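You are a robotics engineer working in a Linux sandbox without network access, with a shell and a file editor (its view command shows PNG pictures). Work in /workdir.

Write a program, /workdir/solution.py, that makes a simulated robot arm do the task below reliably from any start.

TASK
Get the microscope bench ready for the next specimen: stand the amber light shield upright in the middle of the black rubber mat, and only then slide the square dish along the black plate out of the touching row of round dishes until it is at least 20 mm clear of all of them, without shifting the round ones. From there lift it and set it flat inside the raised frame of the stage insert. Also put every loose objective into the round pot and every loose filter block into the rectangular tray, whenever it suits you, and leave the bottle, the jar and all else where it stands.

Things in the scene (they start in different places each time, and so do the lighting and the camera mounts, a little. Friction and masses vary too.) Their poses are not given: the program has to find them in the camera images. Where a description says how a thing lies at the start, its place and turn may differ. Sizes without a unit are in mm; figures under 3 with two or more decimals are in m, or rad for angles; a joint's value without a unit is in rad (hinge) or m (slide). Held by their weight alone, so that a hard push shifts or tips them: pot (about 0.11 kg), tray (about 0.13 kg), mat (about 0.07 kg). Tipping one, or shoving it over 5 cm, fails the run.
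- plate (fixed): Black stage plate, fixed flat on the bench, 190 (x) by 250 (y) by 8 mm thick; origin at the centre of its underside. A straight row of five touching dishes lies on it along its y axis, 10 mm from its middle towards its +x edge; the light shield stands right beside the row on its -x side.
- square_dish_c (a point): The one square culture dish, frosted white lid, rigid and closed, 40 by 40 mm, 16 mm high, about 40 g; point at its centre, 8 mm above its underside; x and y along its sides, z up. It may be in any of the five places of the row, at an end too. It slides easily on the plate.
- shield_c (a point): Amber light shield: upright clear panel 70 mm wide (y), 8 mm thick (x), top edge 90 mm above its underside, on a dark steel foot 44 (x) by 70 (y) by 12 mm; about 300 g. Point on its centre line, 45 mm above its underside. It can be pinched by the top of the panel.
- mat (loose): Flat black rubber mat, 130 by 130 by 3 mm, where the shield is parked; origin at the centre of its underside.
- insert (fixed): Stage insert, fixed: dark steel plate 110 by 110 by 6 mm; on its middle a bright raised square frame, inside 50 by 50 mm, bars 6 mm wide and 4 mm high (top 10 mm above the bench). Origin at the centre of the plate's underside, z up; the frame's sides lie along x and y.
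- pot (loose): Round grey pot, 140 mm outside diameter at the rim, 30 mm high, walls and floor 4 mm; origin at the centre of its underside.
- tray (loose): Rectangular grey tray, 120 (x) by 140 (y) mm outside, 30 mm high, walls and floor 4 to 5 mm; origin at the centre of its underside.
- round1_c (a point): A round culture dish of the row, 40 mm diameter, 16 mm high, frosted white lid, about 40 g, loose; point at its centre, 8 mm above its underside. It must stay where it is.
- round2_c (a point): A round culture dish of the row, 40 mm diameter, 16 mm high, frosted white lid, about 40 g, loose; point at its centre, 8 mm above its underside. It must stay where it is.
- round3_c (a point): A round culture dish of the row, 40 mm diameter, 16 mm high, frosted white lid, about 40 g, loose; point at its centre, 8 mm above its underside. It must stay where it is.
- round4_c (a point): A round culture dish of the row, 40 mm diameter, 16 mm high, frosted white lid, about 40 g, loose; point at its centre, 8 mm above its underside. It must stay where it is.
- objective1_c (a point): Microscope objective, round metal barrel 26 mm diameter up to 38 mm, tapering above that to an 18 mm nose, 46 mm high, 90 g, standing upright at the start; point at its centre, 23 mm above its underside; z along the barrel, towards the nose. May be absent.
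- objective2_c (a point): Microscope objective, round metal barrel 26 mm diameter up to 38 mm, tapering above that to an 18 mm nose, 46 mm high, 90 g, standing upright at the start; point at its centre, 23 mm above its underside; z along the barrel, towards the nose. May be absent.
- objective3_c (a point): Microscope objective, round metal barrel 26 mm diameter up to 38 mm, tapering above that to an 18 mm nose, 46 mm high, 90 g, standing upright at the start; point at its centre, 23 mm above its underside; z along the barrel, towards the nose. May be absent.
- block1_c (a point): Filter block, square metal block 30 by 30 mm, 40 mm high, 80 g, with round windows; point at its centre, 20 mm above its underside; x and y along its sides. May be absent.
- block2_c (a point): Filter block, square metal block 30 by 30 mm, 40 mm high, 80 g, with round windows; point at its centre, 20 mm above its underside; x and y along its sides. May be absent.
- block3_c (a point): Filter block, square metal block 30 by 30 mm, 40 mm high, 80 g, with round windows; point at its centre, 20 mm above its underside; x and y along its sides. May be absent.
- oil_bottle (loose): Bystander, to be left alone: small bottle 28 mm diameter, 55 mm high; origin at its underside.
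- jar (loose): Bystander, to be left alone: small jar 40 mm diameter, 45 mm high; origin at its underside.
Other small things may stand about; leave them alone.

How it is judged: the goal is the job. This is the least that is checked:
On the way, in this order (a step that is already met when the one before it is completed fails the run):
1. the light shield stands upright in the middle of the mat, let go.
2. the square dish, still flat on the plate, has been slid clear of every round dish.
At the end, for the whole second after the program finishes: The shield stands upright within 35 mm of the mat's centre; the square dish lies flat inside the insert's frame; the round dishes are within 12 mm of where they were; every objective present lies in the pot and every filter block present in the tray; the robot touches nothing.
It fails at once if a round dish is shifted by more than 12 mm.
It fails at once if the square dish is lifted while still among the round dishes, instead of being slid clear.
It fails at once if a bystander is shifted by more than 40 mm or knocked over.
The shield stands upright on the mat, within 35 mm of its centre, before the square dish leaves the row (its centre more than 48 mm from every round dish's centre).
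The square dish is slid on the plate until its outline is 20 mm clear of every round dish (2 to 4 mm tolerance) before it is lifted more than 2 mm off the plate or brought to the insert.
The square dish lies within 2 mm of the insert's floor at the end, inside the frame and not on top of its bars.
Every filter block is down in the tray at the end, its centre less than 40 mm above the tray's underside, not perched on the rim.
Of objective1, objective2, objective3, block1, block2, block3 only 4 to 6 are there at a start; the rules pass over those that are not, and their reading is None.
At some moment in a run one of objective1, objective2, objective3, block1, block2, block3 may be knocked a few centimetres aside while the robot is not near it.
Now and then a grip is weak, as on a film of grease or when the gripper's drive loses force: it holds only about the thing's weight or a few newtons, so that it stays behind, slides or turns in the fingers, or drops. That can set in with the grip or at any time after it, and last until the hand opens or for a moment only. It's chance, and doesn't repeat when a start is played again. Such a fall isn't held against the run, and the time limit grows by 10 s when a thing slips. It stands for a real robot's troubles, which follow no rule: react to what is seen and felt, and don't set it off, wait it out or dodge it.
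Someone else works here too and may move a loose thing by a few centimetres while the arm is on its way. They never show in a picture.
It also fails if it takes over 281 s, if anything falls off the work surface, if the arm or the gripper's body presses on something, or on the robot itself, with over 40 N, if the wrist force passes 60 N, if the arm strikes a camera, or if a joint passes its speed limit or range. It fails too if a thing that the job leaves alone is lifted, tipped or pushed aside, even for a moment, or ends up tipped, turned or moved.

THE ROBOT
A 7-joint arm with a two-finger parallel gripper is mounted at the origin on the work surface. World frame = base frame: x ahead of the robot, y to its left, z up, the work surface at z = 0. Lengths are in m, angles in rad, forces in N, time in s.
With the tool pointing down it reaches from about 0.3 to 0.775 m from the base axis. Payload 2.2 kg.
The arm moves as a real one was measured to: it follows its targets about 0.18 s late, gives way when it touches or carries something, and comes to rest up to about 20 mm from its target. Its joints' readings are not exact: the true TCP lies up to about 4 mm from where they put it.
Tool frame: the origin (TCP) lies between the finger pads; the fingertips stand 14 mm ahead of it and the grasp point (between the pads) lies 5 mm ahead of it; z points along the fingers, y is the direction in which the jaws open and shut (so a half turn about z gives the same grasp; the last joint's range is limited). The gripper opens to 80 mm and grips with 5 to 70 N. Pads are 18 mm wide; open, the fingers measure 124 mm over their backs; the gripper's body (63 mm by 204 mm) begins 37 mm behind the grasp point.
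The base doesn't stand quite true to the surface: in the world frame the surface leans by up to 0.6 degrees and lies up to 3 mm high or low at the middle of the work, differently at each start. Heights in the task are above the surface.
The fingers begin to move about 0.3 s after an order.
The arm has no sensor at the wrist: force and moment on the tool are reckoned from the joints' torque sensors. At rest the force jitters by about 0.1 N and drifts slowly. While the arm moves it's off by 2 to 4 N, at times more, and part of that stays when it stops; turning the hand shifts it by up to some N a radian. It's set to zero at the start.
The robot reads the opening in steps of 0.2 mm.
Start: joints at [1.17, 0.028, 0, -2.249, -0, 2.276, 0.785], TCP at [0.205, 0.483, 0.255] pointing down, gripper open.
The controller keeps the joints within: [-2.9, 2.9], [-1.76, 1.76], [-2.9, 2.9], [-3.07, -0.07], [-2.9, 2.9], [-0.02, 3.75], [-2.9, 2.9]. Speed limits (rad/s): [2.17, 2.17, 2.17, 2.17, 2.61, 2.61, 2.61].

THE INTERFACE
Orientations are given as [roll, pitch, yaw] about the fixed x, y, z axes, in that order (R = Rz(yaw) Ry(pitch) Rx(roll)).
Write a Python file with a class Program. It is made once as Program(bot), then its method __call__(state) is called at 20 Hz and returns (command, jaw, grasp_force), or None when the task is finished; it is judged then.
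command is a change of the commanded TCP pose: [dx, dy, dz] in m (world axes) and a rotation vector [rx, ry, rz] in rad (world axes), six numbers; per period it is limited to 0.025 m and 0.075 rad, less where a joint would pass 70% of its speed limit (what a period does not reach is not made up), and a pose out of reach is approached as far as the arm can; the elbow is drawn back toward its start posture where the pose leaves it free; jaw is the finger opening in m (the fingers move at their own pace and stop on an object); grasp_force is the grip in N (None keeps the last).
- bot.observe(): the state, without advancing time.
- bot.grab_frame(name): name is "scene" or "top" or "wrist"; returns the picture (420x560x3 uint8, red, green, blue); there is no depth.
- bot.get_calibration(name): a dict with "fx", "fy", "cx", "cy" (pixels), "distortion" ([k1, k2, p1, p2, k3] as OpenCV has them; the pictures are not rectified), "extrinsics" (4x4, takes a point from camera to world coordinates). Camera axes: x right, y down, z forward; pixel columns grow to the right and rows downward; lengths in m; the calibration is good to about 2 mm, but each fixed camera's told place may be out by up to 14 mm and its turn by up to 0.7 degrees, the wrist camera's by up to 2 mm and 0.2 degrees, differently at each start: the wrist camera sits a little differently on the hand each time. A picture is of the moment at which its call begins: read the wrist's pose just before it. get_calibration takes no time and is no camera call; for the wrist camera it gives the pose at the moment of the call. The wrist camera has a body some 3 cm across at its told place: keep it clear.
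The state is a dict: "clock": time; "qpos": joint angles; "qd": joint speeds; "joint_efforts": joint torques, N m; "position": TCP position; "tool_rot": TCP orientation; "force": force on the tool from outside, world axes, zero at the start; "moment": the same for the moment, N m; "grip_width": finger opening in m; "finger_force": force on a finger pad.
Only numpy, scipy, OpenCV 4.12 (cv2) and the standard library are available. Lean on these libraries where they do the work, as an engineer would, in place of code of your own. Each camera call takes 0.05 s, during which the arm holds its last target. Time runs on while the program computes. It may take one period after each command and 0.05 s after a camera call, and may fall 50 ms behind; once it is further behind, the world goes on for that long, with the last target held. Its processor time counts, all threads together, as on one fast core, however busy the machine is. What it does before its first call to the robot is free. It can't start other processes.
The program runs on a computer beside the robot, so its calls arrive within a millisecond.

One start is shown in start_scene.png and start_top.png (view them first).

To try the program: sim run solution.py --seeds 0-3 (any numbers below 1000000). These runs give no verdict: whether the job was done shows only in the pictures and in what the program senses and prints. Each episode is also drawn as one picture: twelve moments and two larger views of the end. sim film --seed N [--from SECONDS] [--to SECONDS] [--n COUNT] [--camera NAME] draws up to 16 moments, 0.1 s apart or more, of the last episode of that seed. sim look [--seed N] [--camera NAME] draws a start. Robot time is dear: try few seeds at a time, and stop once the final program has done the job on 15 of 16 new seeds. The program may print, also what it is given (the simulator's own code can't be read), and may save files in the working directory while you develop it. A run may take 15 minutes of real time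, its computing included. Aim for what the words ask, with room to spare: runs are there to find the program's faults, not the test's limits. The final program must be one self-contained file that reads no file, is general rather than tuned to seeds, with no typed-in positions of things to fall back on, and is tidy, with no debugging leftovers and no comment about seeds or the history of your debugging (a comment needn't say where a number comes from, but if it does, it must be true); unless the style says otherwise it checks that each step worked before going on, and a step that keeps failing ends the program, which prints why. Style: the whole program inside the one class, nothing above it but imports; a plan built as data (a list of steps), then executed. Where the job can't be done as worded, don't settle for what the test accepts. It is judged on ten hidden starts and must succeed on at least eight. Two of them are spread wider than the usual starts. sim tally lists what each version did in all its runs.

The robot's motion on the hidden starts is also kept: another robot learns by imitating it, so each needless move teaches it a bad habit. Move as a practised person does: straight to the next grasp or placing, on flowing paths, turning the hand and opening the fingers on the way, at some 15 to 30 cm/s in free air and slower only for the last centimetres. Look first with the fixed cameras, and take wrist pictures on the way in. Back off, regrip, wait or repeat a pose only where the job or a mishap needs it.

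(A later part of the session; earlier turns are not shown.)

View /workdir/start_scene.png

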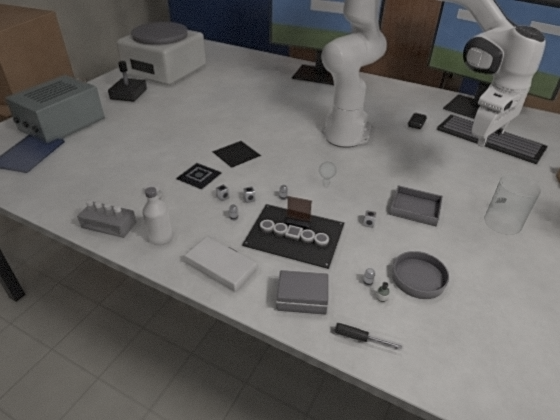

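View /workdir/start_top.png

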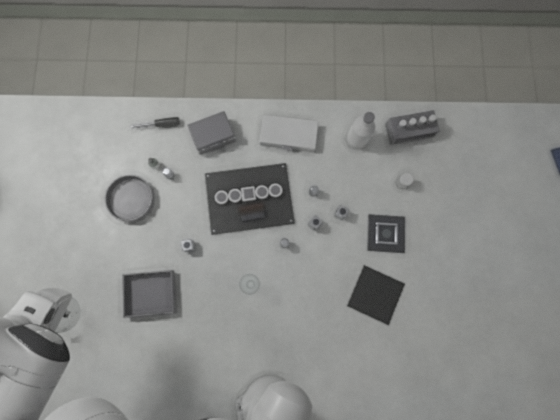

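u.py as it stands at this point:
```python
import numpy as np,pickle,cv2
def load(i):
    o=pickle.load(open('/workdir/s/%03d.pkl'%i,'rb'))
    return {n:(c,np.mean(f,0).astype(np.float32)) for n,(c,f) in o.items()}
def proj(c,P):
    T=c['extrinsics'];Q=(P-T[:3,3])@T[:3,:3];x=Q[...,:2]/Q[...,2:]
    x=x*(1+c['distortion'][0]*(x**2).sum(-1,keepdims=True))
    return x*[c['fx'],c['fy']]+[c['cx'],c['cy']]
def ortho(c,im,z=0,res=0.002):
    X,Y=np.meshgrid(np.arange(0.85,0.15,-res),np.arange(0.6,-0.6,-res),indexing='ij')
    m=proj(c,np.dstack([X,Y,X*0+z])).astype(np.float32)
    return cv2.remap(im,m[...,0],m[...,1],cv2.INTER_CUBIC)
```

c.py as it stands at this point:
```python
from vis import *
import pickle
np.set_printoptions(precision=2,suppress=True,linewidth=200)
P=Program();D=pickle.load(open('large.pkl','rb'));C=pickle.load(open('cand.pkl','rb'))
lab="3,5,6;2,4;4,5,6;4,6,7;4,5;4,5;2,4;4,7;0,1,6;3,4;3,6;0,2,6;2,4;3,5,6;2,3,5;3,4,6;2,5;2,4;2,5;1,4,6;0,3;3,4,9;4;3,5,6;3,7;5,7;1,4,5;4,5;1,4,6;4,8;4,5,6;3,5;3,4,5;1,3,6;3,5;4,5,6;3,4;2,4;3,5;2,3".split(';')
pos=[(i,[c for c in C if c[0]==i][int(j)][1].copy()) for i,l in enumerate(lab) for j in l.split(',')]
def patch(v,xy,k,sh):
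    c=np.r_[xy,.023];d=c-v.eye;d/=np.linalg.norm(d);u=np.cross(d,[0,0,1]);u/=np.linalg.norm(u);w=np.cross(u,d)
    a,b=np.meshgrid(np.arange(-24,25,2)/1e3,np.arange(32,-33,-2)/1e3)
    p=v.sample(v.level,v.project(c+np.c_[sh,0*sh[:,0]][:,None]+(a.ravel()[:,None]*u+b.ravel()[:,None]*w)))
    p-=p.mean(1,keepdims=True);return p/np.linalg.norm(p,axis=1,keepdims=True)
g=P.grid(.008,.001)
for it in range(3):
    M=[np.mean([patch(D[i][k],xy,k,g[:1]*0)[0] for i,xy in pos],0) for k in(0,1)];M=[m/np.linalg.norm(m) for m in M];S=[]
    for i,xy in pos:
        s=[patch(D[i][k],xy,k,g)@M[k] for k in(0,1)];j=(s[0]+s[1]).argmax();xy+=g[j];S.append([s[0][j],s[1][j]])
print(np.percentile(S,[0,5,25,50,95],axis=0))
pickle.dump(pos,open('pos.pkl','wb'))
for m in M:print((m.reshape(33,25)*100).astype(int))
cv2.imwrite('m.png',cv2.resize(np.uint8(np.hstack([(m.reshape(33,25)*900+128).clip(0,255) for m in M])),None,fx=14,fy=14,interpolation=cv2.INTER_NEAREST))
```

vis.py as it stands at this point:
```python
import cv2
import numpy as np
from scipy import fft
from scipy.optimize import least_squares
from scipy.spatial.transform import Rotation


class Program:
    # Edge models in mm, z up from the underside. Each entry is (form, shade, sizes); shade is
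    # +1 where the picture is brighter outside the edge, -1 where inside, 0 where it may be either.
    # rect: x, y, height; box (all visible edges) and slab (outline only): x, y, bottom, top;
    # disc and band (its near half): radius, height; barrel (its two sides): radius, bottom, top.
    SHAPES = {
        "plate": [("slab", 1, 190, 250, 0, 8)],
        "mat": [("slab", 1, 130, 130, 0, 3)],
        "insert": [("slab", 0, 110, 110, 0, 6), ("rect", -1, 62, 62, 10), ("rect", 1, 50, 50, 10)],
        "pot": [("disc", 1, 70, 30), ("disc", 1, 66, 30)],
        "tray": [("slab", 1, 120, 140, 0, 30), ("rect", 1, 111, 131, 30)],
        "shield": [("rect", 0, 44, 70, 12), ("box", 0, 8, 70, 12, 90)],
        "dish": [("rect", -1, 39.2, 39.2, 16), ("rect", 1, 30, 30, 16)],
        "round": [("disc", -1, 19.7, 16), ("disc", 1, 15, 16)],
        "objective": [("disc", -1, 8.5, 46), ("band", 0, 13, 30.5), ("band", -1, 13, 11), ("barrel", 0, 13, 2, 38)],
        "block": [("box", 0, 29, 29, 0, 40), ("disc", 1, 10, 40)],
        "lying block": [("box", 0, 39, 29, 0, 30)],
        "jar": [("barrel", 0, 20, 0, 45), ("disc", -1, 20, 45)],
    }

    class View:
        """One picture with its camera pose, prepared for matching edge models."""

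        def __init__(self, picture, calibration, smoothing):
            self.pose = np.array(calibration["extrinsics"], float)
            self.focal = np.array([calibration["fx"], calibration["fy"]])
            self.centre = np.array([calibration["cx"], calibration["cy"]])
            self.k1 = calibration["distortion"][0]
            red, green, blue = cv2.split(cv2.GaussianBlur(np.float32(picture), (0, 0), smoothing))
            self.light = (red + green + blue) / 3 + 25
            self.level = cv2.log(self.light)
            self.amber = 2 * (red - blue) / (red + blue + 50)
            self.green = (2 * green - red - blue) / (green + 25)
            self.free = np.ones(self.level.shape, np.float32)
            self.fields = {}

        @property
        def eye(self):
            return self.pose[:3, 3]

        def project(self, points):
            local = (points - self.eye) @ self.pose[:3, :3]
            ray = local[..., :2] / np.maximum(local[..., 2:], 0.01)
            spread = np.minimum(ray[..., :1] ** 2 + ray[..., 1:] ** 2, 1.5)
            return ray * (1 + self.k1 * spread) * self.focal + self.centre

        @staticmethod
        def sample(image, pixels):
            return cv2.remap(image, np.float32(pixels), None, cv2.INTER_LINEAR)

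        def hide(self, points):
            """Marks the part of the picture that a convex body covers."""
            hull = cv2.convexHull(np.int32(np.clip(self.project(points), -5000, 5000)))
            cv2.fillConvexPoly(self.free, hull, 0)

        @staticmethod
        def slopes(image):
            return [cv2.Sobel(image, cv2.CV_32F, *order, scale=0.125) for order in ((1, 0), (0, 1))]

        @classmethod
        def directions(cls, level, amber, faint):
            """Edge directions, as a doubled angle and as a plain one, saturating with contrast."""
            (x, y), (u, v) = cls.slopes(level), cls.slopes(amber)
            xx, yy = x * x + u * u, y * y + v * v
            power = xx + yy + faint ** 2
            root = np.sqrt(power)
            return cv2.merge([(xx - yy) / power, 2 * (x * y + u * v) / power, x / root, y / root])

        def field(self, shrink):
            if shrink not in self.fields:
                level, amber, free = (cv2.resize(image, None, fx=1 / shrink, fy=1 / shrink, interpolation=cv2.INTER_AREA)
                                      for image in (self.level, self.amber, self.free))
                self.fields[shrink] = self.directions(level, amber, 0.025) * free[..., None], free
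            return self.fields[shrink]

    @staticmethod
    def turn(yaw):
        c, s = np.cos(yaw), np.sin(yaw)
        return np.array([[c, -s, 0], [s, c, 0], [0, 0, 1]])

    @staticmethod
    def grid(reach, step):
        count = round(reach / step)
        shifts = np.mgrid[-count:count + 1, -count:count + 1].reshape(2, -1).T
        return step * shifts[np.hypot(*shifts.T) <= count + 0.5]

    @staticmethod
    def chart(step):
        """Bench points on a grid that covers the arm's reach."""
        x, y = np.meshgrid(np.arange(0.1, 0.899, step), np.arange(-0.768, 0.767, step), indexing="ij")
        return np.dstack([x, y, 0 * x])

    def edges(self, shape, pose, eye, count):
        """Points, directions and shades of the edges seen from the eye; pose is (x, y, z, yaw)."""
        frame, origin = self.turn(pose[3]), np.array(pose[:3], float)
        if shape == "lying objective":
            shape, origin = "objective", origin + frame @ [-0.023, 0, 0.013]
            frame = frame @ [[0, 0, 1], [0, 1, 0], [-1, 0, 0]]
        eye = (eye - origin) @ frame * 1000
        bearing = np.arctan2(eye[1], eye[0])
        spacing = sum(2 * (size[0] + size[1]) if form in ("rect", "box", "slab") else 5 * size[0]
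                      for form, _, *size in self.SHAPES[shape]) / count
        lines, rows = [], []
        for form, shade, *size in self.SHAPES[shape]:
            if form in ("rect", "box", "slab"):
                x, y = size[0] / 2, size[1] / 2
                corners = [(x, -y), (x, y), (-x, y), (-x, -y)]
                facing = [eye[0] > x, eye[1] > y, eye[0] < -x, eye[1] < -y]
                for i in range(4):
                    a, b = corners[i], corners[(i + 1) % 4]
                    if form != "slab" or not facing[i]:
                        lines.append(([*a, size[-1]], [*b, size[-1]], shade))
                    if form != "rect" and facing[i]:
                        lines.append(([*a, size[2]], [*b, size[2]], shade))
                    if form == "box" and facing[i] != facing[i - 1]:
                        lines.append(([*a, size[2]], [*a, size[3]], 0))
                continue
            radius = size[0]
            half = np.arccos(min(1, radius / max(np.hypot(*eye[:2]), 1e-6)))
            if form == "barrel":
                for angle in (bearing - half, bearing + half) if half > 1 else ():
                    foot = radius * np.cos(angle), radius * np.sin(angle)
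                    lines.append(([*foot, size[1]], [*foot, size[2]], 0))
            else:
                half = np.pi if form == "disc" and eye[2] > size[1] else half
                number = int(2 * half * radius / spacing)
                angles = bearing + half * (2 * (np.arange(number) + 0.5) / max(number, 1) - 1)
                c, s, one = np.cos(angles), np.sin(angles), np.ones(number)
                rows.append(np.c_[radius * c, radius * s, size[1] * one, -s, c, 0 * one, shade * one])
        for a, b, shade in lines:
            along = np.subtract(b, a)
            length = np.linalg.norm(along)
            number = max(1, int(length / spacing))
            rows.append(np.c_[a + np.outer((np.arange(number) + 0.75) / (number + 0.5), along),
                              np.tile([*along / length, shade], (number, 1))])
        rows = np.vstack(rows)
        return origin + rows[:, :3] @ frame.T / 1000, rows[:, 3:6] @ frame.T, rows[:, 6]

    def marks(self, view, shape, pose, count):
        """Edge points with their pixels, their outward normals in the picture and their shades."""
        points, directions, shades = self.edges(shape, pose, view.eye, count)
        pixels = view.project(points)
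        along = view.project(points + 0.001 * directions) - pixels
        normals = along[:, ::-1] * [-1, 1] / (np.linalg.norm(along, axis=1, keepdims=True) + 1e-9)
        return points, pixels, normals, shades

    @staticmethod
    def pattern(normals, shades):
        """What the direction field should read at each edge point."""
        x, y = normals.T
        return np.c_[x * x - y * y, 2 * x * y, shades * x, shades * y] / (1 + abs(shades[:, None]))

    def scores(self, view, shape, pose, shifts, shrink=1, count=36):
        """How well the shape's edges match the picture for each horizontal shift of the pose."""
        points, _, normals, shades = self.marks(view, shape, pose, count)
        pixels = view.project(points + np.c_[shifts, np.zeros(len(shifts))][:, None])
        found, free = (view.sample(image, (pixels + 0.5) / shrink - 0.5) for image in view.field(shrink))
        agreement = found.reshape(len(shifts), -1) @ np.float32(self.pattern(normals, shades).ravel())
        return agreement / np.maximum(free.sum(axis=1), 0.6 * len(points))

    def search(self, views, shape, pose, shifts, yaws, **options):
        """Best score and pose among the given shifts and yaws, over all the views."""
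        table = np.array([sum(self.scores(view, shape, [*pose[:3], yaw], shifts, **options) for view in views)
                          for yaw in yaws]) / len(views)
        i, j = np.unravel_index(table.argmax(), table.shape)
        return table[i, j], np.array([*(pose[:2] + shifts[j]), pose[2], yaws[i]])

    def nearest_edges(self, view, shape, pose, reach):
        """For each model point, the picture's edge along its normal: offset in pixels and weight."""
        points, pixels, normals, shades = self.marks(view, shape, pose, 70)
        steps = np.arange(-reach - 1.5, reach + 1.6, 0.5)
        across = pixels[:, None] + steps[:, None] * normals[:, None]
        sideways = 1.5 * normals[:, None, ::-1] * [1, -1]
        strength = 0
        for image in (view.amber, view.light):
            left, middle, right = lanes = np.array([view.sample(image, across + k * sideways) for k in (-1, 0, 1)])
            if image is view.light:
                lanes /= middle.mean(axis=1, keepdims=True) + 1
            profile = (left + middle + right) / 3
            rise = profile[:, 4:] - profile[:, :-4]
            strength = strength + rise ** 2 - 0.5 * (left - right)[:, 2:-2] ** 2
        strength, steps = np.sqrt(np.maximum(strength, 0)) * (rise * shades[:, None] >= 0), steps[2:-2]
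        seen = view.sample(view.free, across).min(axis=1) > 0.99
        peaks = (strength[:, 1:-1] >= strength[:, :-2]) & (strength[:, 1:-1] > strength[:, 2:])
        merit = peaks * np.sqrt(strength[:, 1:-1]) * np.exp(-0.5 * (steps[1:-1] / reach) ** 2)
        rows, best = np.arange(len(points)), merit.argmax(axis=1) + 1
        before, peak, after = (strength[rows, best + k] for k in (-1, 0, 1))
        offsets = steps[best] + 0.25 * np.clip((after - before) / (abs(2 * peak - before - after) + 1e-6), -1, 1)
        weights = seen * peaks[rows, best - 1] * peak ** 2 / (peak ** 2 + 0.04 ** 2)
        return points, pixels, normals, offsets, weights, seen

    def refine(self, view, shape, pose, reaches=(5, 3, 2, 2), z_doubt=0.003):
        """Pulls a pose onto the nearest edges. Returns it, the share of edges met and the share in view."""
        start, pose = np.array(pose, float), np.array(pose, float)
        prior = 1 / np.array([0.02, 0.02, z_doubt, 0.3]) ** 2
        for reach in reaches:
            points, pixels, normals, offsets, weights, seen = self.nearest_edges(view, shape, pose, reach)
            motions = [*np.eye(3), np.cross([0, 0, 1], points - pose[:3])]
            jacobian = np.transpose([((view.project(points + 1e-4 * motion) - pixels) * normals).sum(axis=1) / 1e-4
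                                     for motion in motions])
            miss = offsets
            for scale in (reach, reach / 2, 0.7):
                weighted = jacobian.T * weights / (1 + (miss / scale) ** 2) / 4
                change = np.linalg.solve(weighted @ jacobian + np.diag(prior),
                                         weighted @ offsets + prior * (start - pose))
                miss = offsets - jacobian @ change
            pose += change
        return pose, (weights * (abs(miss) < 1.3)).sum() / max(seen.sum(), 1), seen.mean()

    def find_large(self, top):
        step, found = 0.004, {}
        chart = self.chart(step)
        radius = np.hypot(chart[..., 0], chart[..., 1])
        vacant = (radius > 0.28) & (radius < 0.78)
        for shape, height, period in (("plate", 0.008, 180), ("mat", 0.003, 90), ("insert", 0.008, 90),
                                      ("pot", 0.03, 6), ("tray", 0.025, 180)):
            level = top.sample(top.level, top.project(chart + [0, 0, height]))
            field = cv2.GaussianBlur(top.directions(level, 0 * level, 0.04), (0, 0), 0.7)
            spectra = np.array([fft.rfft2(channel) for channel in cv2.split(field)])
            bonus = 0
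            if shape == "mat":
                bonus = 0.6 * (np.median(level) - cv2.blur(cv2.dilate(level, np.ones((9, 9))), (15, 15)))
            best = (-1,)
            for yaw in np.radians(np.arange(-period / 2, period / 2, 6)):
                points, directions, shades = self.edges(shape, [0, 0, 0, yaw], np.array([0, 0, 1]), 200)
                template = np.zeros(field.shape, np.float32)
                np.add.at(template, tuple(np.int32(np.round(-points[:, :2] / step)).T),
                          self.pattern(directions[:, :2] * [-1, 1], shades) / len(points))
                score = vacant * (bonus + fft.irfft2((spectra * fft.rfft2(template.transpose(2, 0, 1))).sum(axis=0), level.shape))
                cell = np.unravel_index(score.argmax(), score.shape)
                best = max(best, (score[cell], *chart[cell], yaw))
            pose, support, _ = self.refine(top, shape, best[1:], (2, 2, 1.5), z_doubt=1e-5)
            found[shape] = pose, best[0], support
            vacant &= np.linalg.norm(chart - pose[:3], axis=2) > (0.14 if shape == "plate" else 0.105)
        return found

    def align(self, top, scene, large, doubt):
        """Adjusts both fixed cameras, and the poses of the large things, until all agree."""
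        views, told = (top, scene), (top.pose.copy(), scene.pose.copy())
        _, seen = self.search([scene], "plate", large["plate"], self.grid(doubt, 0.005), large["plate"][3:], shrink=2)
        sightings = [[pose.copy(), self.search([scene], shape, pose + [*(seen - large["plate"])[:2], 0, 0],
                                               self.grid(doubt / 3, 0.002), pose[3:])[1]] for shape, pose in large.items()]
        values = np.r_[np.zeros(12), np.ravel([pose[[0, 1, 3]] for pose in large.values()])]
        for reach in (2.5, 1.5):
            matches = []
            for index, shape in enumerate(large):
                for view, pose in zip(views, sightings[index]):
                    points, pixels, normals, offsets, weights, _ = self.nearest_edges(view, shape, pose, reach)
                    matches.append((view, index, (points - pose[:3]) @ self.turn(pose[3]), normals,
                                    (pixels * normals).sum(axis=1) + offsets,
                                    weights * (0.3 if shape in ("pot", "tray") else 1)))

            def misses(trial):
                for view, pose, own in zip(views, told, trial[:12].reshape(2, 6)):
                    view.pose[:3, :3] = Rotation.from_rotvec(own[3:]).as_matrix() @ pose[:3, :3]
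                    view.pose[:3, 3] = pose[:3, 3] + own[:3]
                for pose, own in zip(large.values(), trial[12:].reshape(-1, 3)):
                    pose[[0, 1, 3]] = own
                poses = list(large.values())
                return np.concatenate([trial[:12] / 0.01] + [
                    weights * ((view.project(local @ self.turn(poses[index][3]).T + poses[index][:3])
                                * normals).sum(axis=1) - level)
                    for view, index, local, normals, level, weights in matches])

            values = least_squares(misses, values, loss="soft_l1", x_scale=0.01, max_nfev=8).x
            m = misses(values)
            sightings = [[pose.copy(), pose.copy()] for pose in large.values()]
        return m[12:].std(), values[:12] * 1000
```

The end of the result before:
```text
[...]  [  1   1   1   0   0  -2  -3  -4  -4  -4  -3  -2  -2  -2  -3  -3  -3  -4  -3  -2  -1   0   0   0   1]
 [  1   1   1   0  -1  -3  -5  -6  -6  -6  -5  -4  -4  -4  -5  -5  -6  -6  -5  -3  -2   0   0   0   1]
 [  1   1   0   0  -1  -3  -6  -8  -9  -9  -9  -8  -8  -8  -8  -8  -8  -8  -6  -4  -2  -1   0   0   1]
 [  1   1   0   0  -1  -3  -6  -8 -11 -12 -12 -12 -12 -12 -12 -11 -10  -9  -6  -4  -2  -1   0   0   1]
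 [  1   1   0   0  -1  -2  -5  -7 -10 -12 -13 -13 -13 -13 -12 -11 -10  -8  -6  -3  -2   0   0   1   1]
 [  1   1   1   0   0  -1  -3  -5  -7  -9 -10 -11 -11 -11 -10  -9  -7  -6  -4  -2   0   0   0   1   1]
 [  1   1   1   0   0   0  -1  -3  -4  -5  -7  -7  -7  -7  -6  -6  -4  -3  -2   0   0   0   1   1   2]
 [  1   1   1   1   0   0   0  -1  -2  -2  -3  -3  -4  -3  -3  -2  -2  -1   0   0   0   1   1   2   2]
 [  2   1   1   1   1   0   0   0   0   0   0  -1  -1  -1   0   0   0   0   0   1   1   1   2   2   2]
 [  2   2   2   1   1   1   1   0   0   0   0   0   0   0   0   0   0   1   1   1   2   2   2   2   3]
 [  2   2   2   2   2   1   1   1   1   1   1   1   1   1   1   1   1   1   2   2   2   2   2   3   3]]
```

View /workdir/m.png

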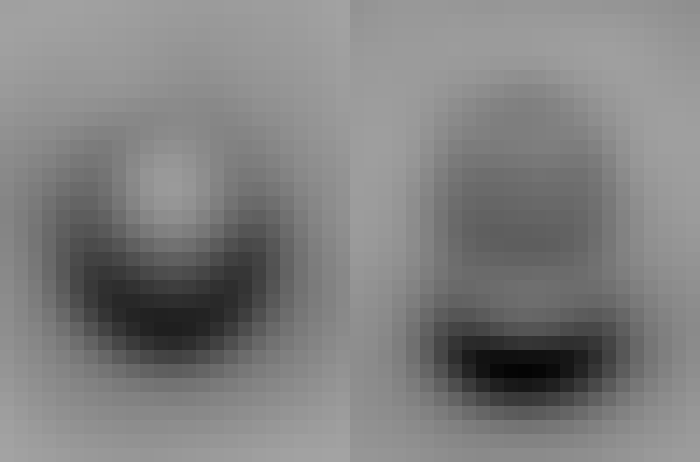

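```bash
cd /workdir; cat > b.py <<'E'
from vis import *
from u import load
import pickle,time
from scipy.optimize import minimize
np.set_printoptions(precision=2,suppress=True,linewidth=200)
P=Program();D=pickle.load(open('large.pkl','rb'));ch=P.chart(.0025);pos=pickle.load(open('pos.pkl','rb'))
P.SHAPES['base']=[('band',0,13,4)];P.SHAPES['nose']=[('disc',-1,8,46)];P.SHAPES['sides']=[('barrel',0,13,2,38)];P.SHAPES['window']=[('disc',1,10,40)]
SZ=dict(plate=(.095,.125),mat=(.065,.065),insert=(.055,.055),tray=(.06,.07))
def ring(v,im,xy,r,z,n=12,half=np.pi):
    b=np.arctan2(*(v.eye[:2]-xy.mean(0))[::-1]);a=b+half*(2*(np.arange(n)+.5)/n-1)
    return v.sample(im,v.project(np.c_[xy,np.zeros(len(xy))][:,None]+np.c_[r*np.cos(a),r*np.sin(a),z+0*a]/1000))
def ridge(v,c,sh):
    pts,_,n,_=P.marks(v,'base',[*c,0,0],14);px=v.project(pts+np.c_[sh,0*sh[:,0]][:,None])
    a,b,d=(v.sample(v.level,px+k*n) for k in(-2.5,0,2.5))
    return np.tanh((np.minimum(a,d)-b)/.06).clip(-.3,1).mean(1)
out=[]
for i,(top,sc,L) in enumerate(D):
    g=np.hypot(*top.slopes(top.level)); 
    r=np.hypot(ch[...,0],ch[...,1]);ok=(r>.3)&(r<.78)&(ch[...,0]<.76)&(ch[...,0]>.25)
    for k,p in L.items():
        q=abs((ch-p[:3])@P.turn(p[3]))
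        ok&=(np.hypot(q[...,0],q[...,1])>.08) if k=='pot' else ((q[...,0]>SZ[k][0]+.012)|(q[...,1]>SZ[k][1]+.012))
    e=top.sample(cv2.blur(g,(9,9)),top.project(ch+[0,0,.025]));ok&=e>.012
    cell=np.argwhere(ok);xy=ch[ok][:,:2];tile=cell[:,0]//30*100+cell[:,1]//30
    F=np.zeros((len(xy),13))
    for tl in np.unique(tile):
        m=tile==tl;c=xy[m].mean(0);q=xy[m]
        R=lambda v,*a,**k:ring(v,v.level,q,*a,**k)
        win=np.percentile(R(top,13,40),25,axis=1)-R(top,4,40,4).mean(1)
        grn=ring(top,top.green,q,8,38,6).mean(1)-np.median(top.green[150:300,150:400])
        F[m]=np.transpose([ridge(v,c,q-c) for v in(top,sc)]+[P.scores(v,k,[*c,0,0],q-c,count=14) for k in('nose','sides') for v in(top,sc)]+[win,grn,P.scores(top,'window',[*c,0,0],q-c,count=14)]+[P.scores(v,k,[*c,0,0],q-c) for k in('jar','objective') for v in(top,sc)])
    out.append((xy,F))
pickle.dump(out,open('F.pkl','wb'))
E
OMP_NUM_THREADS=1 python3 b.py; cat > c.py <<'E'
import pickle,numpy as np
np.set_printoptions(precision=2,suppress=True,linewidth=220)
O=pickle.load(open('F.pkl','rb'));pos=pickle.load(open('pos.pkl','rb'))
def peaks(xy,s,th,r=.035):
    s=s.copy();o=[]
    while s.max()>th:
        j=s.argmax();o.append(j);s[np.linalg.norm(xy-xy[j],axis=1)<r]=-9
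    return o
print('green',np.array([[F[j,7] for j in peaks(xy,F[:,7],-1)[:2]] if 0 else [F[j,7] for j in (peaks(xy,F[:,7],.02)+[0,0])[:2]] for xy,F in O]).T)
for i,(xy,F) in enumerate(O):
    b=xy[F[:,7].argmax()];s=np.where(np.linalg.norm(xy-b,axis=1)>.03,F[:,6],-9);p=peaks(xy,s,.05);j=peaks(xy,F[:,9]+F[:,10]*.3,.2)[:2]
    print(i,F[p,6],F[p,8],'jar',F[j,9],xy[j[0]])
def ev(w,show=False):
    Ps=[];N=[]
    for i,(xy,F) in enumerate(O):
        s=F@w;s[np.linalg.norm(xy-xy[F[:,7].argmax()],axis=1)<.03]=-9
        for j in peaks(xy,F[:,6],.2): s[np.linalg.norm(xy-xy[j],axis=1)<.033]=-9
        for k,p in pos:
            if k==i:
                d=np.linalg.norm(xy-p,axis=1);m=np.where(d<.012,s,-9).argmax();Ps.append((s[m],i,F[m]));s[d<.035]=-9
        for j in peaks(xy,s,s.max()-.1)[:3]:N.append((s[j],i,F[j],xy[j]))
    if show:
        for p in sorted(Ps,key=lambda a:a[0])[:8]:print('P',round(p[0],2),p[1],p[2])
        for p in sorted(N,key=lambda a:-a[0])[:12]:print('N',round(p[0],2),p[1],p[2],p[3])
        print(np.mean([p[2] for p in Ps],0),np.std([p[2] for p in Ps],0))
ev(np.array([1,1,1,0,.3,.5,0,0,0,0,0,0,0]),1)
E
python3 c.py
```

```text
Traceback (most recent call last):
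  File "/workdir/b.py", line 31, in <module>
    F[m]=np.transpose([ridge(v,c,q-c) for v in(top,sc)]+[P.scores(v,k,[*c,0,0],q-c,count=14) for k in('nose','sides') for v in(top,sc)]+[win,grn,P.scores(top,'window',[*c,0,0],q-c,count=14)]+[P.scores(v,k,[*c,0,0],q-c) for k in('jar','objective') for v in(top,sc)])
                                                         ~~~~~~~~^^^^^^^^^^^^^^^^^^^^^^^^^^^
  File "/workdir/vis.py", line 162, in scores
    points, _, normals, shades = self.marks(view, shape, pose, count)
                                 ~~~~~~~~~~^^^^^^^^^^^^^^^^^^^^^^^^^^
  File "/workdir/vis.py", line 148, in marks
    points, directions, shades = self.edges(shape, pose, view.eye, count)
                                 ~~~~~~~~~~^^^^^^^^^^^^^^^^^^^^^^^^^^^^^^
  File "/workdir/vis.py", line 143, in edges
    rows = np.vstack(rows)
ValueError: need at least one array to concatenate
Traceback (most recent call last):
  File "/workdir/c.py", line 3, in <module>
    O=pickle.load(open('F.pkl','rb'));pos=pickle.load(open('pos.pkl','rb'))
                  ~~~~^^^^^^^^^^^^^^
FileNotFoundError: [Errno 2] No such file or directory: 'F.pkl'
```

```bash
cd /workdir; sed -i 's/if half > 1 else ()/if half > 1 or len(self.SHAPES[shape]) == 1 else ()/' vis.py; OMP_NUM_THREADS=1 python3 b.py; python3 c.py
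```

```text
Traceback (most recent call last):
  File "/workdir/b.py", line 31, in <module>
    F[m]=np.transpose([ridge(v,c,q-c) for v in(top,sc)]+[P.scores(v,k,[*c,0,0],q-c,count=14) for k in('nose','sides') for v in(top,sc)]+[win,grn,P.scores(top,'window',[*c,0,0],q-c,count=14)]+[P.scores(v,k,[*c,0,0],q-c) for k in('jar','objective') for v in(top,sc)])
                       ~~~~~^^^^^^^^^
  File "/workdir/b.py", line 14, in ridge
    a,b,d=(v.sample(v.level,px+k*n) for k in(-2.5,0,2.5))
    ^^^^^
  File "/workdir/b.py", line 14, in <genexpr>
    a,b,d=(v.sample(v.level,px+k*n) for k in(-2.5,0,2.5))
           ~~~~~~~~^^^^^^^^^^^^^^^^
  File "/workdir/vis.py", line 56, in sample
    return cv2.remap(image, np.float32(pixels), None, cv2.INTER_LINEAR)
           ~~~~~~~~~^^^^^^^^^^^^^^^^^^^^^^^^^^^^^^^^^^^^^^^^^^^^^^^^^^^
cv2.error: OpenCV(4.12.0) /io/opencv/modules/imgproc/src/imgwarp.cpp:1703: error: (-215:Assertion failed) !_map1.empty() in function 'remap'

Traceback (most recent call last):
  File "/workdir/c.py", line 3, in <module>
    O=pickle.load(open('F.pkl','rb'));pos=pickle.load(open('pos.pkl','rb'))
                  ~~~~^^^^^^^^^^^^^^
FileNotFoundError: [Errno 2] No such file or directory: 'F.pkl'
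```

```bash
cd /workdir; sed -i 's/if half > 1 or len(self.SHAPES\[shape\]) == 1 else ()/if half > 1 else ()/' vis.py; python3 - <<'E'
s=open('b.py').read()
s=s.replace("""    pts,_,n,_=P.marks(v,'base',[*c,0,0],14);px=v.project(pts+np.c_[sh,0*sh[:,0]][:,None])
    a,b,d=(v.sample(v.level,px+k*n) for k in(-2.5,0,2.5))
""","""    a,b,d=(ring(v,v.level,c+sh,r,z,7,1.5) for r,z in((7,11),(13,4),(20,0)))
""").replace("[('barrel',0,13,2,38)]","[('barrel',0,13,2,38),('disc',0,1,3)]")
open('b.py','w').write(s)
E
OMP_NUM_THREADS=1 python3 b.py 2>&1 | tail -3; sed -i 's/if half > 1 else ()/if half > 1 or shape=="sides" else ()/' vis.py;OMP_NUM_THREADS=1 python3 b.py; python3 c.py
```

```text
green [[ 0.08  0.1   0.06  0.05  0.18  0.05  0.09  0.07  0.06  0.05  0.05  0.11  0.09  0.06  0.06  0.05  0.09  0.07  0.06  0.1   0.05  0.06  0.06  0.1   0.08  0.08  0.07  0.07  0.06  0.09  0.05  0.07  0.07  0.07  0.05  0.08
   0.06  0.07  0.06  0.  ]
 [-0.    0.05  0.    0.02  0.03  0.01 -0.    0.    0.    0.    0.    0.    0.    0.    0.01  0.   -0.    0.03  0.    0.03  0.    0.    0.    0.    0.    0.05  0.02  0.    0.    0.03  0.01  0.   -0.   -0.    0.    0.
   0.01  0.01  0.02  0.  ]]
0 [0.73 0.7  0.69 0.14 0.13 0.12 0.12 0.12 0.1  0.09 0.09 0.08 0.07 0.07 0.07 0.07 0.06 0.06 0.06 0.05] [0.96 0.94 0.96 0.47 0.15 0.47 0.43 0.62 0.41 0.42 0.44 0.37 0.38 0.24 0.52 0.27 0.54 0.36 0.27 0.2 ] jar [0.6  0.56] [ 0.62 -0.39]
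1 [0.55 0.53 0.14 0.13 0.11 0.11 0.1  0.09 0.08 0.06 0.06] [0.96 0.93 0.43 0.52 0.32 0.5  0.21 0.25 0.4  0.35 0.47] jar [0.42 0.44] [0.55 0.15]
2 [0.76 0.73 0.67 0.16 0.14 0.14 0.13 0.12 0.12 0.11 0.11 0.1  0.07 0.07 0.07 0.07 0.06 0.06 0.06] [0.95 0.95 0.88 0.53 0.29 0.31 0.37 0.42 0.54 0.58 0.45 0.53 0.18 0.13 0.45 0.3  0.37 0.24 0.42] jar [0.5  0.46] [ 0.68 -0.35]
3 [0.65 0.55 0.42 0.22 0.18 0.18 0.17 0.15 0.14 0.14 0.14 0.13 0.13 0.11 0.08 0.08 0.07 0.06 0.06] [0.91 0.86 0.83 0.65 0.83 0.46 0.42 0.54 0.52 0.51 0.52 0.5  0.44 0.43 0.33 0.47 0.24 0.42 0.37] jar [0.65 0.55] [ 0.66 -0.37]
4 [0.77 0.71 0.69 0.12 0.11 0.1  0.1  0.1  0.1  0.09 0.07 0.05] [0.96 0.9  0.94 0.37 0.71 0.29 0.48 0.34 0.3  0.32 0.12 0.25] jar [0.48 0.38] [ 0.67 -0.36]
5 [0.75 0.73 0.72 0.25 0.2  0.19 0.1  0.1  0.09 0.08 0.08 0.08 0.07 0.07 0.07 0.06 0.06] [0.94 0.94 0.85 0.31 0.54 0.64 0.32 0.63 0.38 0.53 0.27 0.27 0.27 0.38 0.4  0.32 0.31] jar [0.57 0.45] [ 0.65 -0.38]
6 [0.51 0.5  0.12 0.12 0.12 0.09 0.09 0.06] [0.93 0.95 0.41 0.7  0.37 0.21 0.26 0.2 ] jar [0.5  0.35] [ 0.66 -0.38]
7 [0.77 0.7  0.65 0.26 0.21 0.18 0.18 0.17 0.16 0.15 0.15 0.13 0.13 0.13 0.12 0.11 0.11 0.07 0.07 0.06] [0.94 0.94 0.94 0.86 0.26 0.63 0.33 0.58 0.48 0.53 0.52 0.43 0.22 0.44 0.19 0.53 0.39 0.43 0.19 0.39] jar [0.41 0.38] [0.73 0.09]
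8 [0.81 0.8  0.8  0.17 0.16 0.13 0.12 0.1  0.09 0.09 0.09 0.09 0.08 0.07 0.06 0.06 0.05 0.05 0.05] [0.93 0.95 0.95 0.49 0.7  0.46 0.64 0.4  0.23 0.5  0.3  0.37 0.37 0.1  0.43 0.27 0.12 0.34 0.3 ] jar [0.39 0.34] [ 0.67 -0.37]
9 [0.72 0.69 0.69 0.16 0.16 0.15 0.12 0.12 0.12 0.09 0.09 0.06 0.06 0.06 0.06 0.06] [0.92 0.95 0.94 0.32 0.46 0.11 0.41 0.37 0.46 0.49 0.44 0.57 0.25 0.41 0.23 0.19] jar [0.53 0.54] [ 0.61 -0.4 ]
10 [0.64 0.59 0.52 0.17 0.14 0.11 0.11 0.1  0.08 0.08 0.07 0.07 0.07 0.06 0.06] [0.91 0.89 0.93 0.43 0.51 0.28 0.47 0.31 0.31 0.3  0.35 0.35 0.51 0.34 0.36] jar [0.59 0.25] [ 0.62 -0.4 ]
11 [0.64 0.63 0.61 0.16 0.14 0.12 0.1  0.09 0.08 0.08 0.08 0.06 0.06 0.06 0.06] [0.95 0.96 0.91 0.45 0.72 0.45 0.32 0.18 0.34 0.45 0.23 0.33 0.32 0.23 0.26] jar [0.5  0.37] [ 0.59 -0.35]
12 [0.84 0.65 0.27 0.25 0.2  0.2  0.19 0.18 0.15 0.14 0.14 0.13 0.12 0.09 0.07 0.07 0.06 0.05] [0.92 0.87 0.67 0.54 0.6  0.74 0.67 0.56 0.4  0.31 0.54 0.4  0.36 0.31 0.59 0.06 0.28 0.38] jar [0.5  0.33] [0.57 0.23]
13 [0.55 0.48 0.45 0.14 0.14 0.13 0.1  0.1  0.09 0.09 0.07 0.06 0.05] [0.92 0.9  0.83 0.61 0.18 0.59 0.31 0.37 0.37 0.33 0.22 0.46 0.36] jar [0.55 0.38] [ 0.65 -0.34]
14 [0.54 0.52 0.2  0.16 0.16 0.13 0.12 0.12 0.11 0.09 0.09 0.06 0.06 0.06] [0.86 0.92 0.76 0.54 0.33 0.46 0.4  0.54 0.23 0.15 0.18 0.22 0.16 0.34] jar [0.54 0.4 ] [ 0.57 -0.27]
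15 [0.49 0.48 0.37 0.2  0.18 0.18 0.17 0.14 0.14 0.13 0.12 0.07 0.07 0.07] [0.89 0.91 0.76 0.65 0.46 0.51 0.52 0.66 0.59 0.55 0.54 0.38 0.38 0.5 ] jar [0.53 0.43] [ 0.51 -0.34]
16 [0.68 0.63 0.25 0.18 0.12 0.09 0.09 0.06 0.06 0.05] [0.87 0.85 0.79 0.55 0.33 0.26 0.27 0.05 0.27 0.26] jar [0.46 0.32] [ 0.58 -0.34]
17 [0.54 0.49 0.17 0.16 0.14 0.1  0.09 0.09 0.08 0.08 0.07 0.05 0.05] [0.93 0.95 0.48 0.77 0.44 0.4  0.27 0.43 0.31 0.26 0.27 0.2  0.  ] jar [0.51 0.39] [ 0.41 -0.3 ]
18 [0.73 0.6  0.25 0.18 0.15 0.14 0.12 0.11 0.11 0.1  0.08 0.07 0.07 0.06 0.06 0.06 0.05] [0.84 0.95 0.66 0.43 0.52 0.53 0.44 0.42 0.44 0.39 0.23 0.38 0.19 0.28 0.07 0.42 0.45] jar [0.57 0.44] [ 0.62 -0.37]
19 [0.64 0.57 0.56 0.26 0.23 0.2  0.18 0.14 0.14 0.13 0.12 0.11 0.07 0.06] [ 0.92  0.92  0.87  0.61  0.71  0.76  0.83  0.51  0.46  0.43  0.39  0.44 -0.01  0.46] jar [0.32 0.37] [ 0.63 -0.32]
20 [0.65 0.4  0.18 0.12 0.12 0.11 0.09 0.09 0.07 0.06 0.06 0.05] [0.91 0.94 0.31 0.33 0.44 0.42 0.59 0.23 0.29 0.47 0.34 0.12] jar [0.44 0.34] [ 0.62 -0.37]
21 [0.43 0.41 0.16 0.15 0.13 0.12 0.06 0.05 0.05] [0.93 0.77 0.49 0.54 0.67 0.43 0.27 0.47 0.33] jar [0.47 0.4 ] [ 0.5  -0.39]
22 [0.65 0.61 0.53 0.19 0.17 0.17 0.17 0.16 0.14 0.13 0.12 0.12 0.12 0.09 0.09 0.08 0.05] [0.94 0.94 0.9  0.68 0.43 0.63 0.58 0.54 0.5  0.14 0.49 0.28 0.36 0.54 0.36 0.29 0.26] jar [0.57 0.55] [ 0.63 -0.42]
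23 [0.65 0.65 0.62 0.23 0.19 0.17 0.15 0.15 0.15 0.11 0.11 0.1  0.1  0.07 0.07 0.05] [0.91 0.9  0.9  0.82 0.43 0.61 0.56 0.48 0.64 0.54 0.21 0.3  0.22 0.31 0.3  0.2 ] jar [0.54 0.47] [0.39 0.37]
24 [0.71 0.7  0.67 0.21 0.19 0.19 0.15 0.15 0.15 0.14 0.13 0.1  0.08 0.05 0.05 0.05 0.05] [0.92 0.83 0.91 0.67 0.43 0.51 0.75 0.61 0.43 0.58 0.33 0.65 0.36 0.42 0.49 0.26 0.19] jar [0.63 0.48] [ 0.64 -0.38]
25 [0.49 0.48 0.39 0.21 0.2  0.13 0.1  0.1  0.09 0.08 0.07 0.06 0.05 0.05 0.05] [0.88 0.88 0.74 0.67 0.43 0.54 0.44 0.37 0.55 0.46 0.57 0.07 0.42 0.14 0.48] jar [0.54 0.41] [ 0.52 -0.07]
26 [0.55 0.51 0.18 0.12 0.12 0.09 0.08 0.08 0.08 0.06 0.06 0.06] [0.95 0.93 0.44 0.39 0.5  0.63 0.54 0.35 0.55 0.52 0.6  0.16] jar [0.52 0.47] [ 0.62 -0.37]
27 [0.59 0.59 0.56 0.18 0.18 0.18 0.17 0.17 0.14 0.14 0.1  0.1 ] [0.88 0.93 0.88 0.7  0.59 0.6  0.58 0.54 0.57 0.59 0.47 0.56] jar [0.53 0.41] [ 0.47 -0.31]
28 [0.69 0.28 0.21 0.19 0.16 0.16 0.16 0.14 0.11 0.1  0.09 0.07 0.05] [0.91 0.72 0.47 0.68 0.43 0.6  0.64 0.39 0.58 0.29 0.54 0.17 0.16] jar [0.49 0.42] [ 0.53 -0.16]
29 [0.65 0.63 0.46 0.22 0.16 0.14 0.14 0.13 0.12 0.07 0.05] [0.95 0.94 0.85 0.63 0.63 0.4  0.38 0.5  0.39 0.18 0.44] jar [0.6  0.47] [ 0.68 -0.37]
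30 [0.6  0.59 0.57 0.23 0.22 0.18 0.17 0.15 0.11 0.11 0.08 0.08 0.06 0.05] [0.87 0.9  0.92 0.63 0.68 0.71 0.54 0.37 0.43 0.59 0.36 0.28 0.32 0.08] jar [0.43 0.26] [0.47 0.29]
31 [0.64 0.62 0.62 0.17 0.15 0.13 0.11 0.11 0.09 0.09 0.09 0.08 0.08 0.08 0.08 0.06 0.05] [0.93 0.92 0.92 0.48 0.42 0.44 0.4  0.57 0.64 0.04 0.31 0.49 0.4  0.18 0.27 0.24 0.3 ] jar [0.53 0.31] [ 0.64 -0.43]
32 [0.76 0.73 0.19 0.15 0.12 0.11 0.11 0.1  0.1  0.09 0.06 0.06 0.05 0.05] [0.95 0.88 0.15 0.68 0.17 0.42 0.56 0.42 0.51 0.55 0.35 0.06 0.21 0.31] jar [0.41 0.41] [ 0.65 -0.39]
33 [0.67 0.61 0.49 0.18 0.17 0.14 0.14 0.12 0.11 0.1  0.08 0.08 0.07 0.07 0.07 0.06 0.05 0.05] [0.92 0.94 0.92 0.39 0.77 0.74 0.33 0.37 0.55 0.66 0.19 0.42 0.33 0.39 0.28 0.16 0.28 0.34] jar [0.48 0.27] [ 0.67 -0.4 ]
34 [0.56 0.51 0.44 0.28 0.14 0.13 0.1  0.1  0.1  0.09 0.07 0.06 0.06 0.06 0.05] [0.91 0.91 0.71 0.63 0.52 0.68 0.48 0.39 0.23 0.44 0.5  0.39 0.4  0.26 0.12] jar [0.5  0.36] [ 0.61 -0.27]
35 [0.5  0.46 0.41 0.12 0.11 0.11 0.1  0.09 0.07 0.06 0.06] [0.92 0.95 0.92 0.38 0.66 0.68 0.27 0.34 0.3  0.32 0.34] jar [0.48 0.44] [0.53 0.1 ]
36 [0.53 0.53 0.3  0.25 0.18 0.18 0.16 0.11 0.1  0.1  0.09 0.08 0.07 0.07 0.06 0.06 0.06] [0.93 0.91 0.64 0.45 0.7  0.63 0.52 0.42 0.56 0.37 0.46 0.33 0.41 0.26 0.26 0.26 0.15] jar [0.5 0.4] [0.76 0.1 ]
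37 [0.78 0.75 0.31 0.22 0.2  0.18 0.13 0.13 0.13 0.12 0.07 0.06 0.05] [0.92 0.93 0.87 0.53 0.45 0.5  0.42 0.41 0.5  0.13 0.29 0.33 0.21] jar [0.61 0.47] [ 0.67 -0.38]
38 [0.59 0.56 0.52 0.17 0.13 0.13 0.12 0.12 0.11 0.11 0.1  0.1  0.08 0.06 0.05] [0.91 0.95 0.94 0.65 0.71 0.41 0.37 0.41 0.5  0.46 0.3  0.26 0.49 0.18 0.43] jar [0.34 0.39] [ 0.4  -0.34]
39 [0.67 0.59 0.23 0.14 0.14 0.13 0.13 0.11 0.1  0.1  0.08] [0.91 0.83 0.69 0.46 0.61 0.58 0.57 0.24 0.16 0.32 0.43] jar [0.55 0.44] [ 0.46 -0.17]
P -0.37 37 [-0.12 -0.2   0.05  0.04  0.   -0.19 -0.05  0.01 -0.09 -0.   -0.09 -0.01 -0.02]
P -0.34 14 [-0.11 -0.05 -0.18  0.01 -0.03  0.01 -0.01  0.01  0.12 -0.07 -0.02 -0.07 -0.  ]
P -0.32 30 [-0.04 -0.16 -0.13 -0.05 -0.01  0.03  0.01  0.01  0.29 -0.01 -0.03 -0.05 -0.02]
P -0.24 29 [-0.02 -0.17  0.   -0.04 -0.15 -0.   -0.    0.   -0.03 -0.12 -0.02 -0.06  0.02]
P -0.23 18 [-0.1  -0.15  0.03 -0.01 -0.03 -0.01 -0.14  0.   -0.14 -0.01 -0.01 -0.01 -0.01]
P 0.15 23 [ 0.03  0.27  0.03  0.01  0.04 -0.38 -0.01  0.   -0.02 -0.   -0.12  0.14 -0.11]
P 0.41 35 [ 0.11  0.53 -0.12 -0.16  0.28 -0.4  -0.08 -0.01  0.01  0.1   0.03  0.11 -0.17]
P 1.18 16 [-0.12  0.78  0.07  0.14  0.17  0.8  -0.09 -0.02 -0.02 -0.    0.12  0.1   0.36]
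N 2.05 24 [ 0.69  0.96  0.05 -0.16  0.41  0.44 -0.13 -0.01  0.11  0.01 -0.01  0.26  0.12] [ 0.58 -0.2 ]
N 1.82 18 [ 0.54  0.95  0.24  0.25  0.2   0.08 -0.11  0.01 -0.05  0.38  0.45  0.25  0.22] [ 0.63 -0.37]
N 1.81 7 [ 0.88  0.86 -0.16 -0.14 -0.17  0.57  0.04 -0.    0.28  0.03  0.11 -0.1   0.21] [ 0.56 -0.3 ]
N 1.66 27 [ 0.87  0.68  0.01 -0.15 -0.55  0.55 -0.03 -0.02  0.21 -0.12 -0.02 -0.22  0.2 ] [ 0.41 -0.2 ]
N 1.64 25 [ 0.41  0.25  0.74 -0.08  0.38  0.22 -0.32  0.01 -0.08  0.12  0.05  0.37  0.06] [ 0.58 -0.21]
N 1.58 32 [ 0.57  0.85  0.22 -0.16 -0.28  0.06 -0.06 -0.   -0.12  0.06  0.15  0.    0.  ] [ 0.63 -0.34]
N 1.47 12 [ 0.67  0.41  0.23  0.14 -0.17  0.42 -0.33 -0.01 -0.23  0.03  0.13 -0.05  0.15] [ 0.65 -0.32]
N 1.46 6 [ 0.75  0.61  0.01  0.18  0.4  -0.06 -0.02  0.   -0.01  0.43  0.47  0.35 -0.  ] [ 0.66 -0.38]
N 1.45 10 [ 0.8   0.4   0.23  0.34  0.09 -0.02 -0.14 -0.01 -0.08  0.42  0.11  0.28  0.2 ] [ 0.61 -0.4 ]
N 1.4 11 [ 0.4   0.47  0.26  0.34  0.08  0.47 -0.28  0.01 -0.11  0.05  0.08  0.11  0.27] [ 0.6  -0.35]
N 1.33 20 [ 0.33  0.58  0.34  0.3  -0.03  0.17 -0.2  -0.03 -0.15  0.09  0.45  0.03  0.3 ] [ 0.62 -0.36]
N 1.3 19 [-0.03  0.98  0.25  0.14  0.02  0.2  -0.11  0.02 -0.15 -0.08 -0.    0.07  0.26] [ 0.62 -0.33]
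[ 0.54  0.69  0.43  0.1   0.23  0.5  -0.2  -0.01 -0.03  0.05  0.01  0.25  0.26] [0.34 0.29 0.3  0.35 0.26 0.29 0.11 0.01 0.11 0.08 0.07 0.15 0.17]
```

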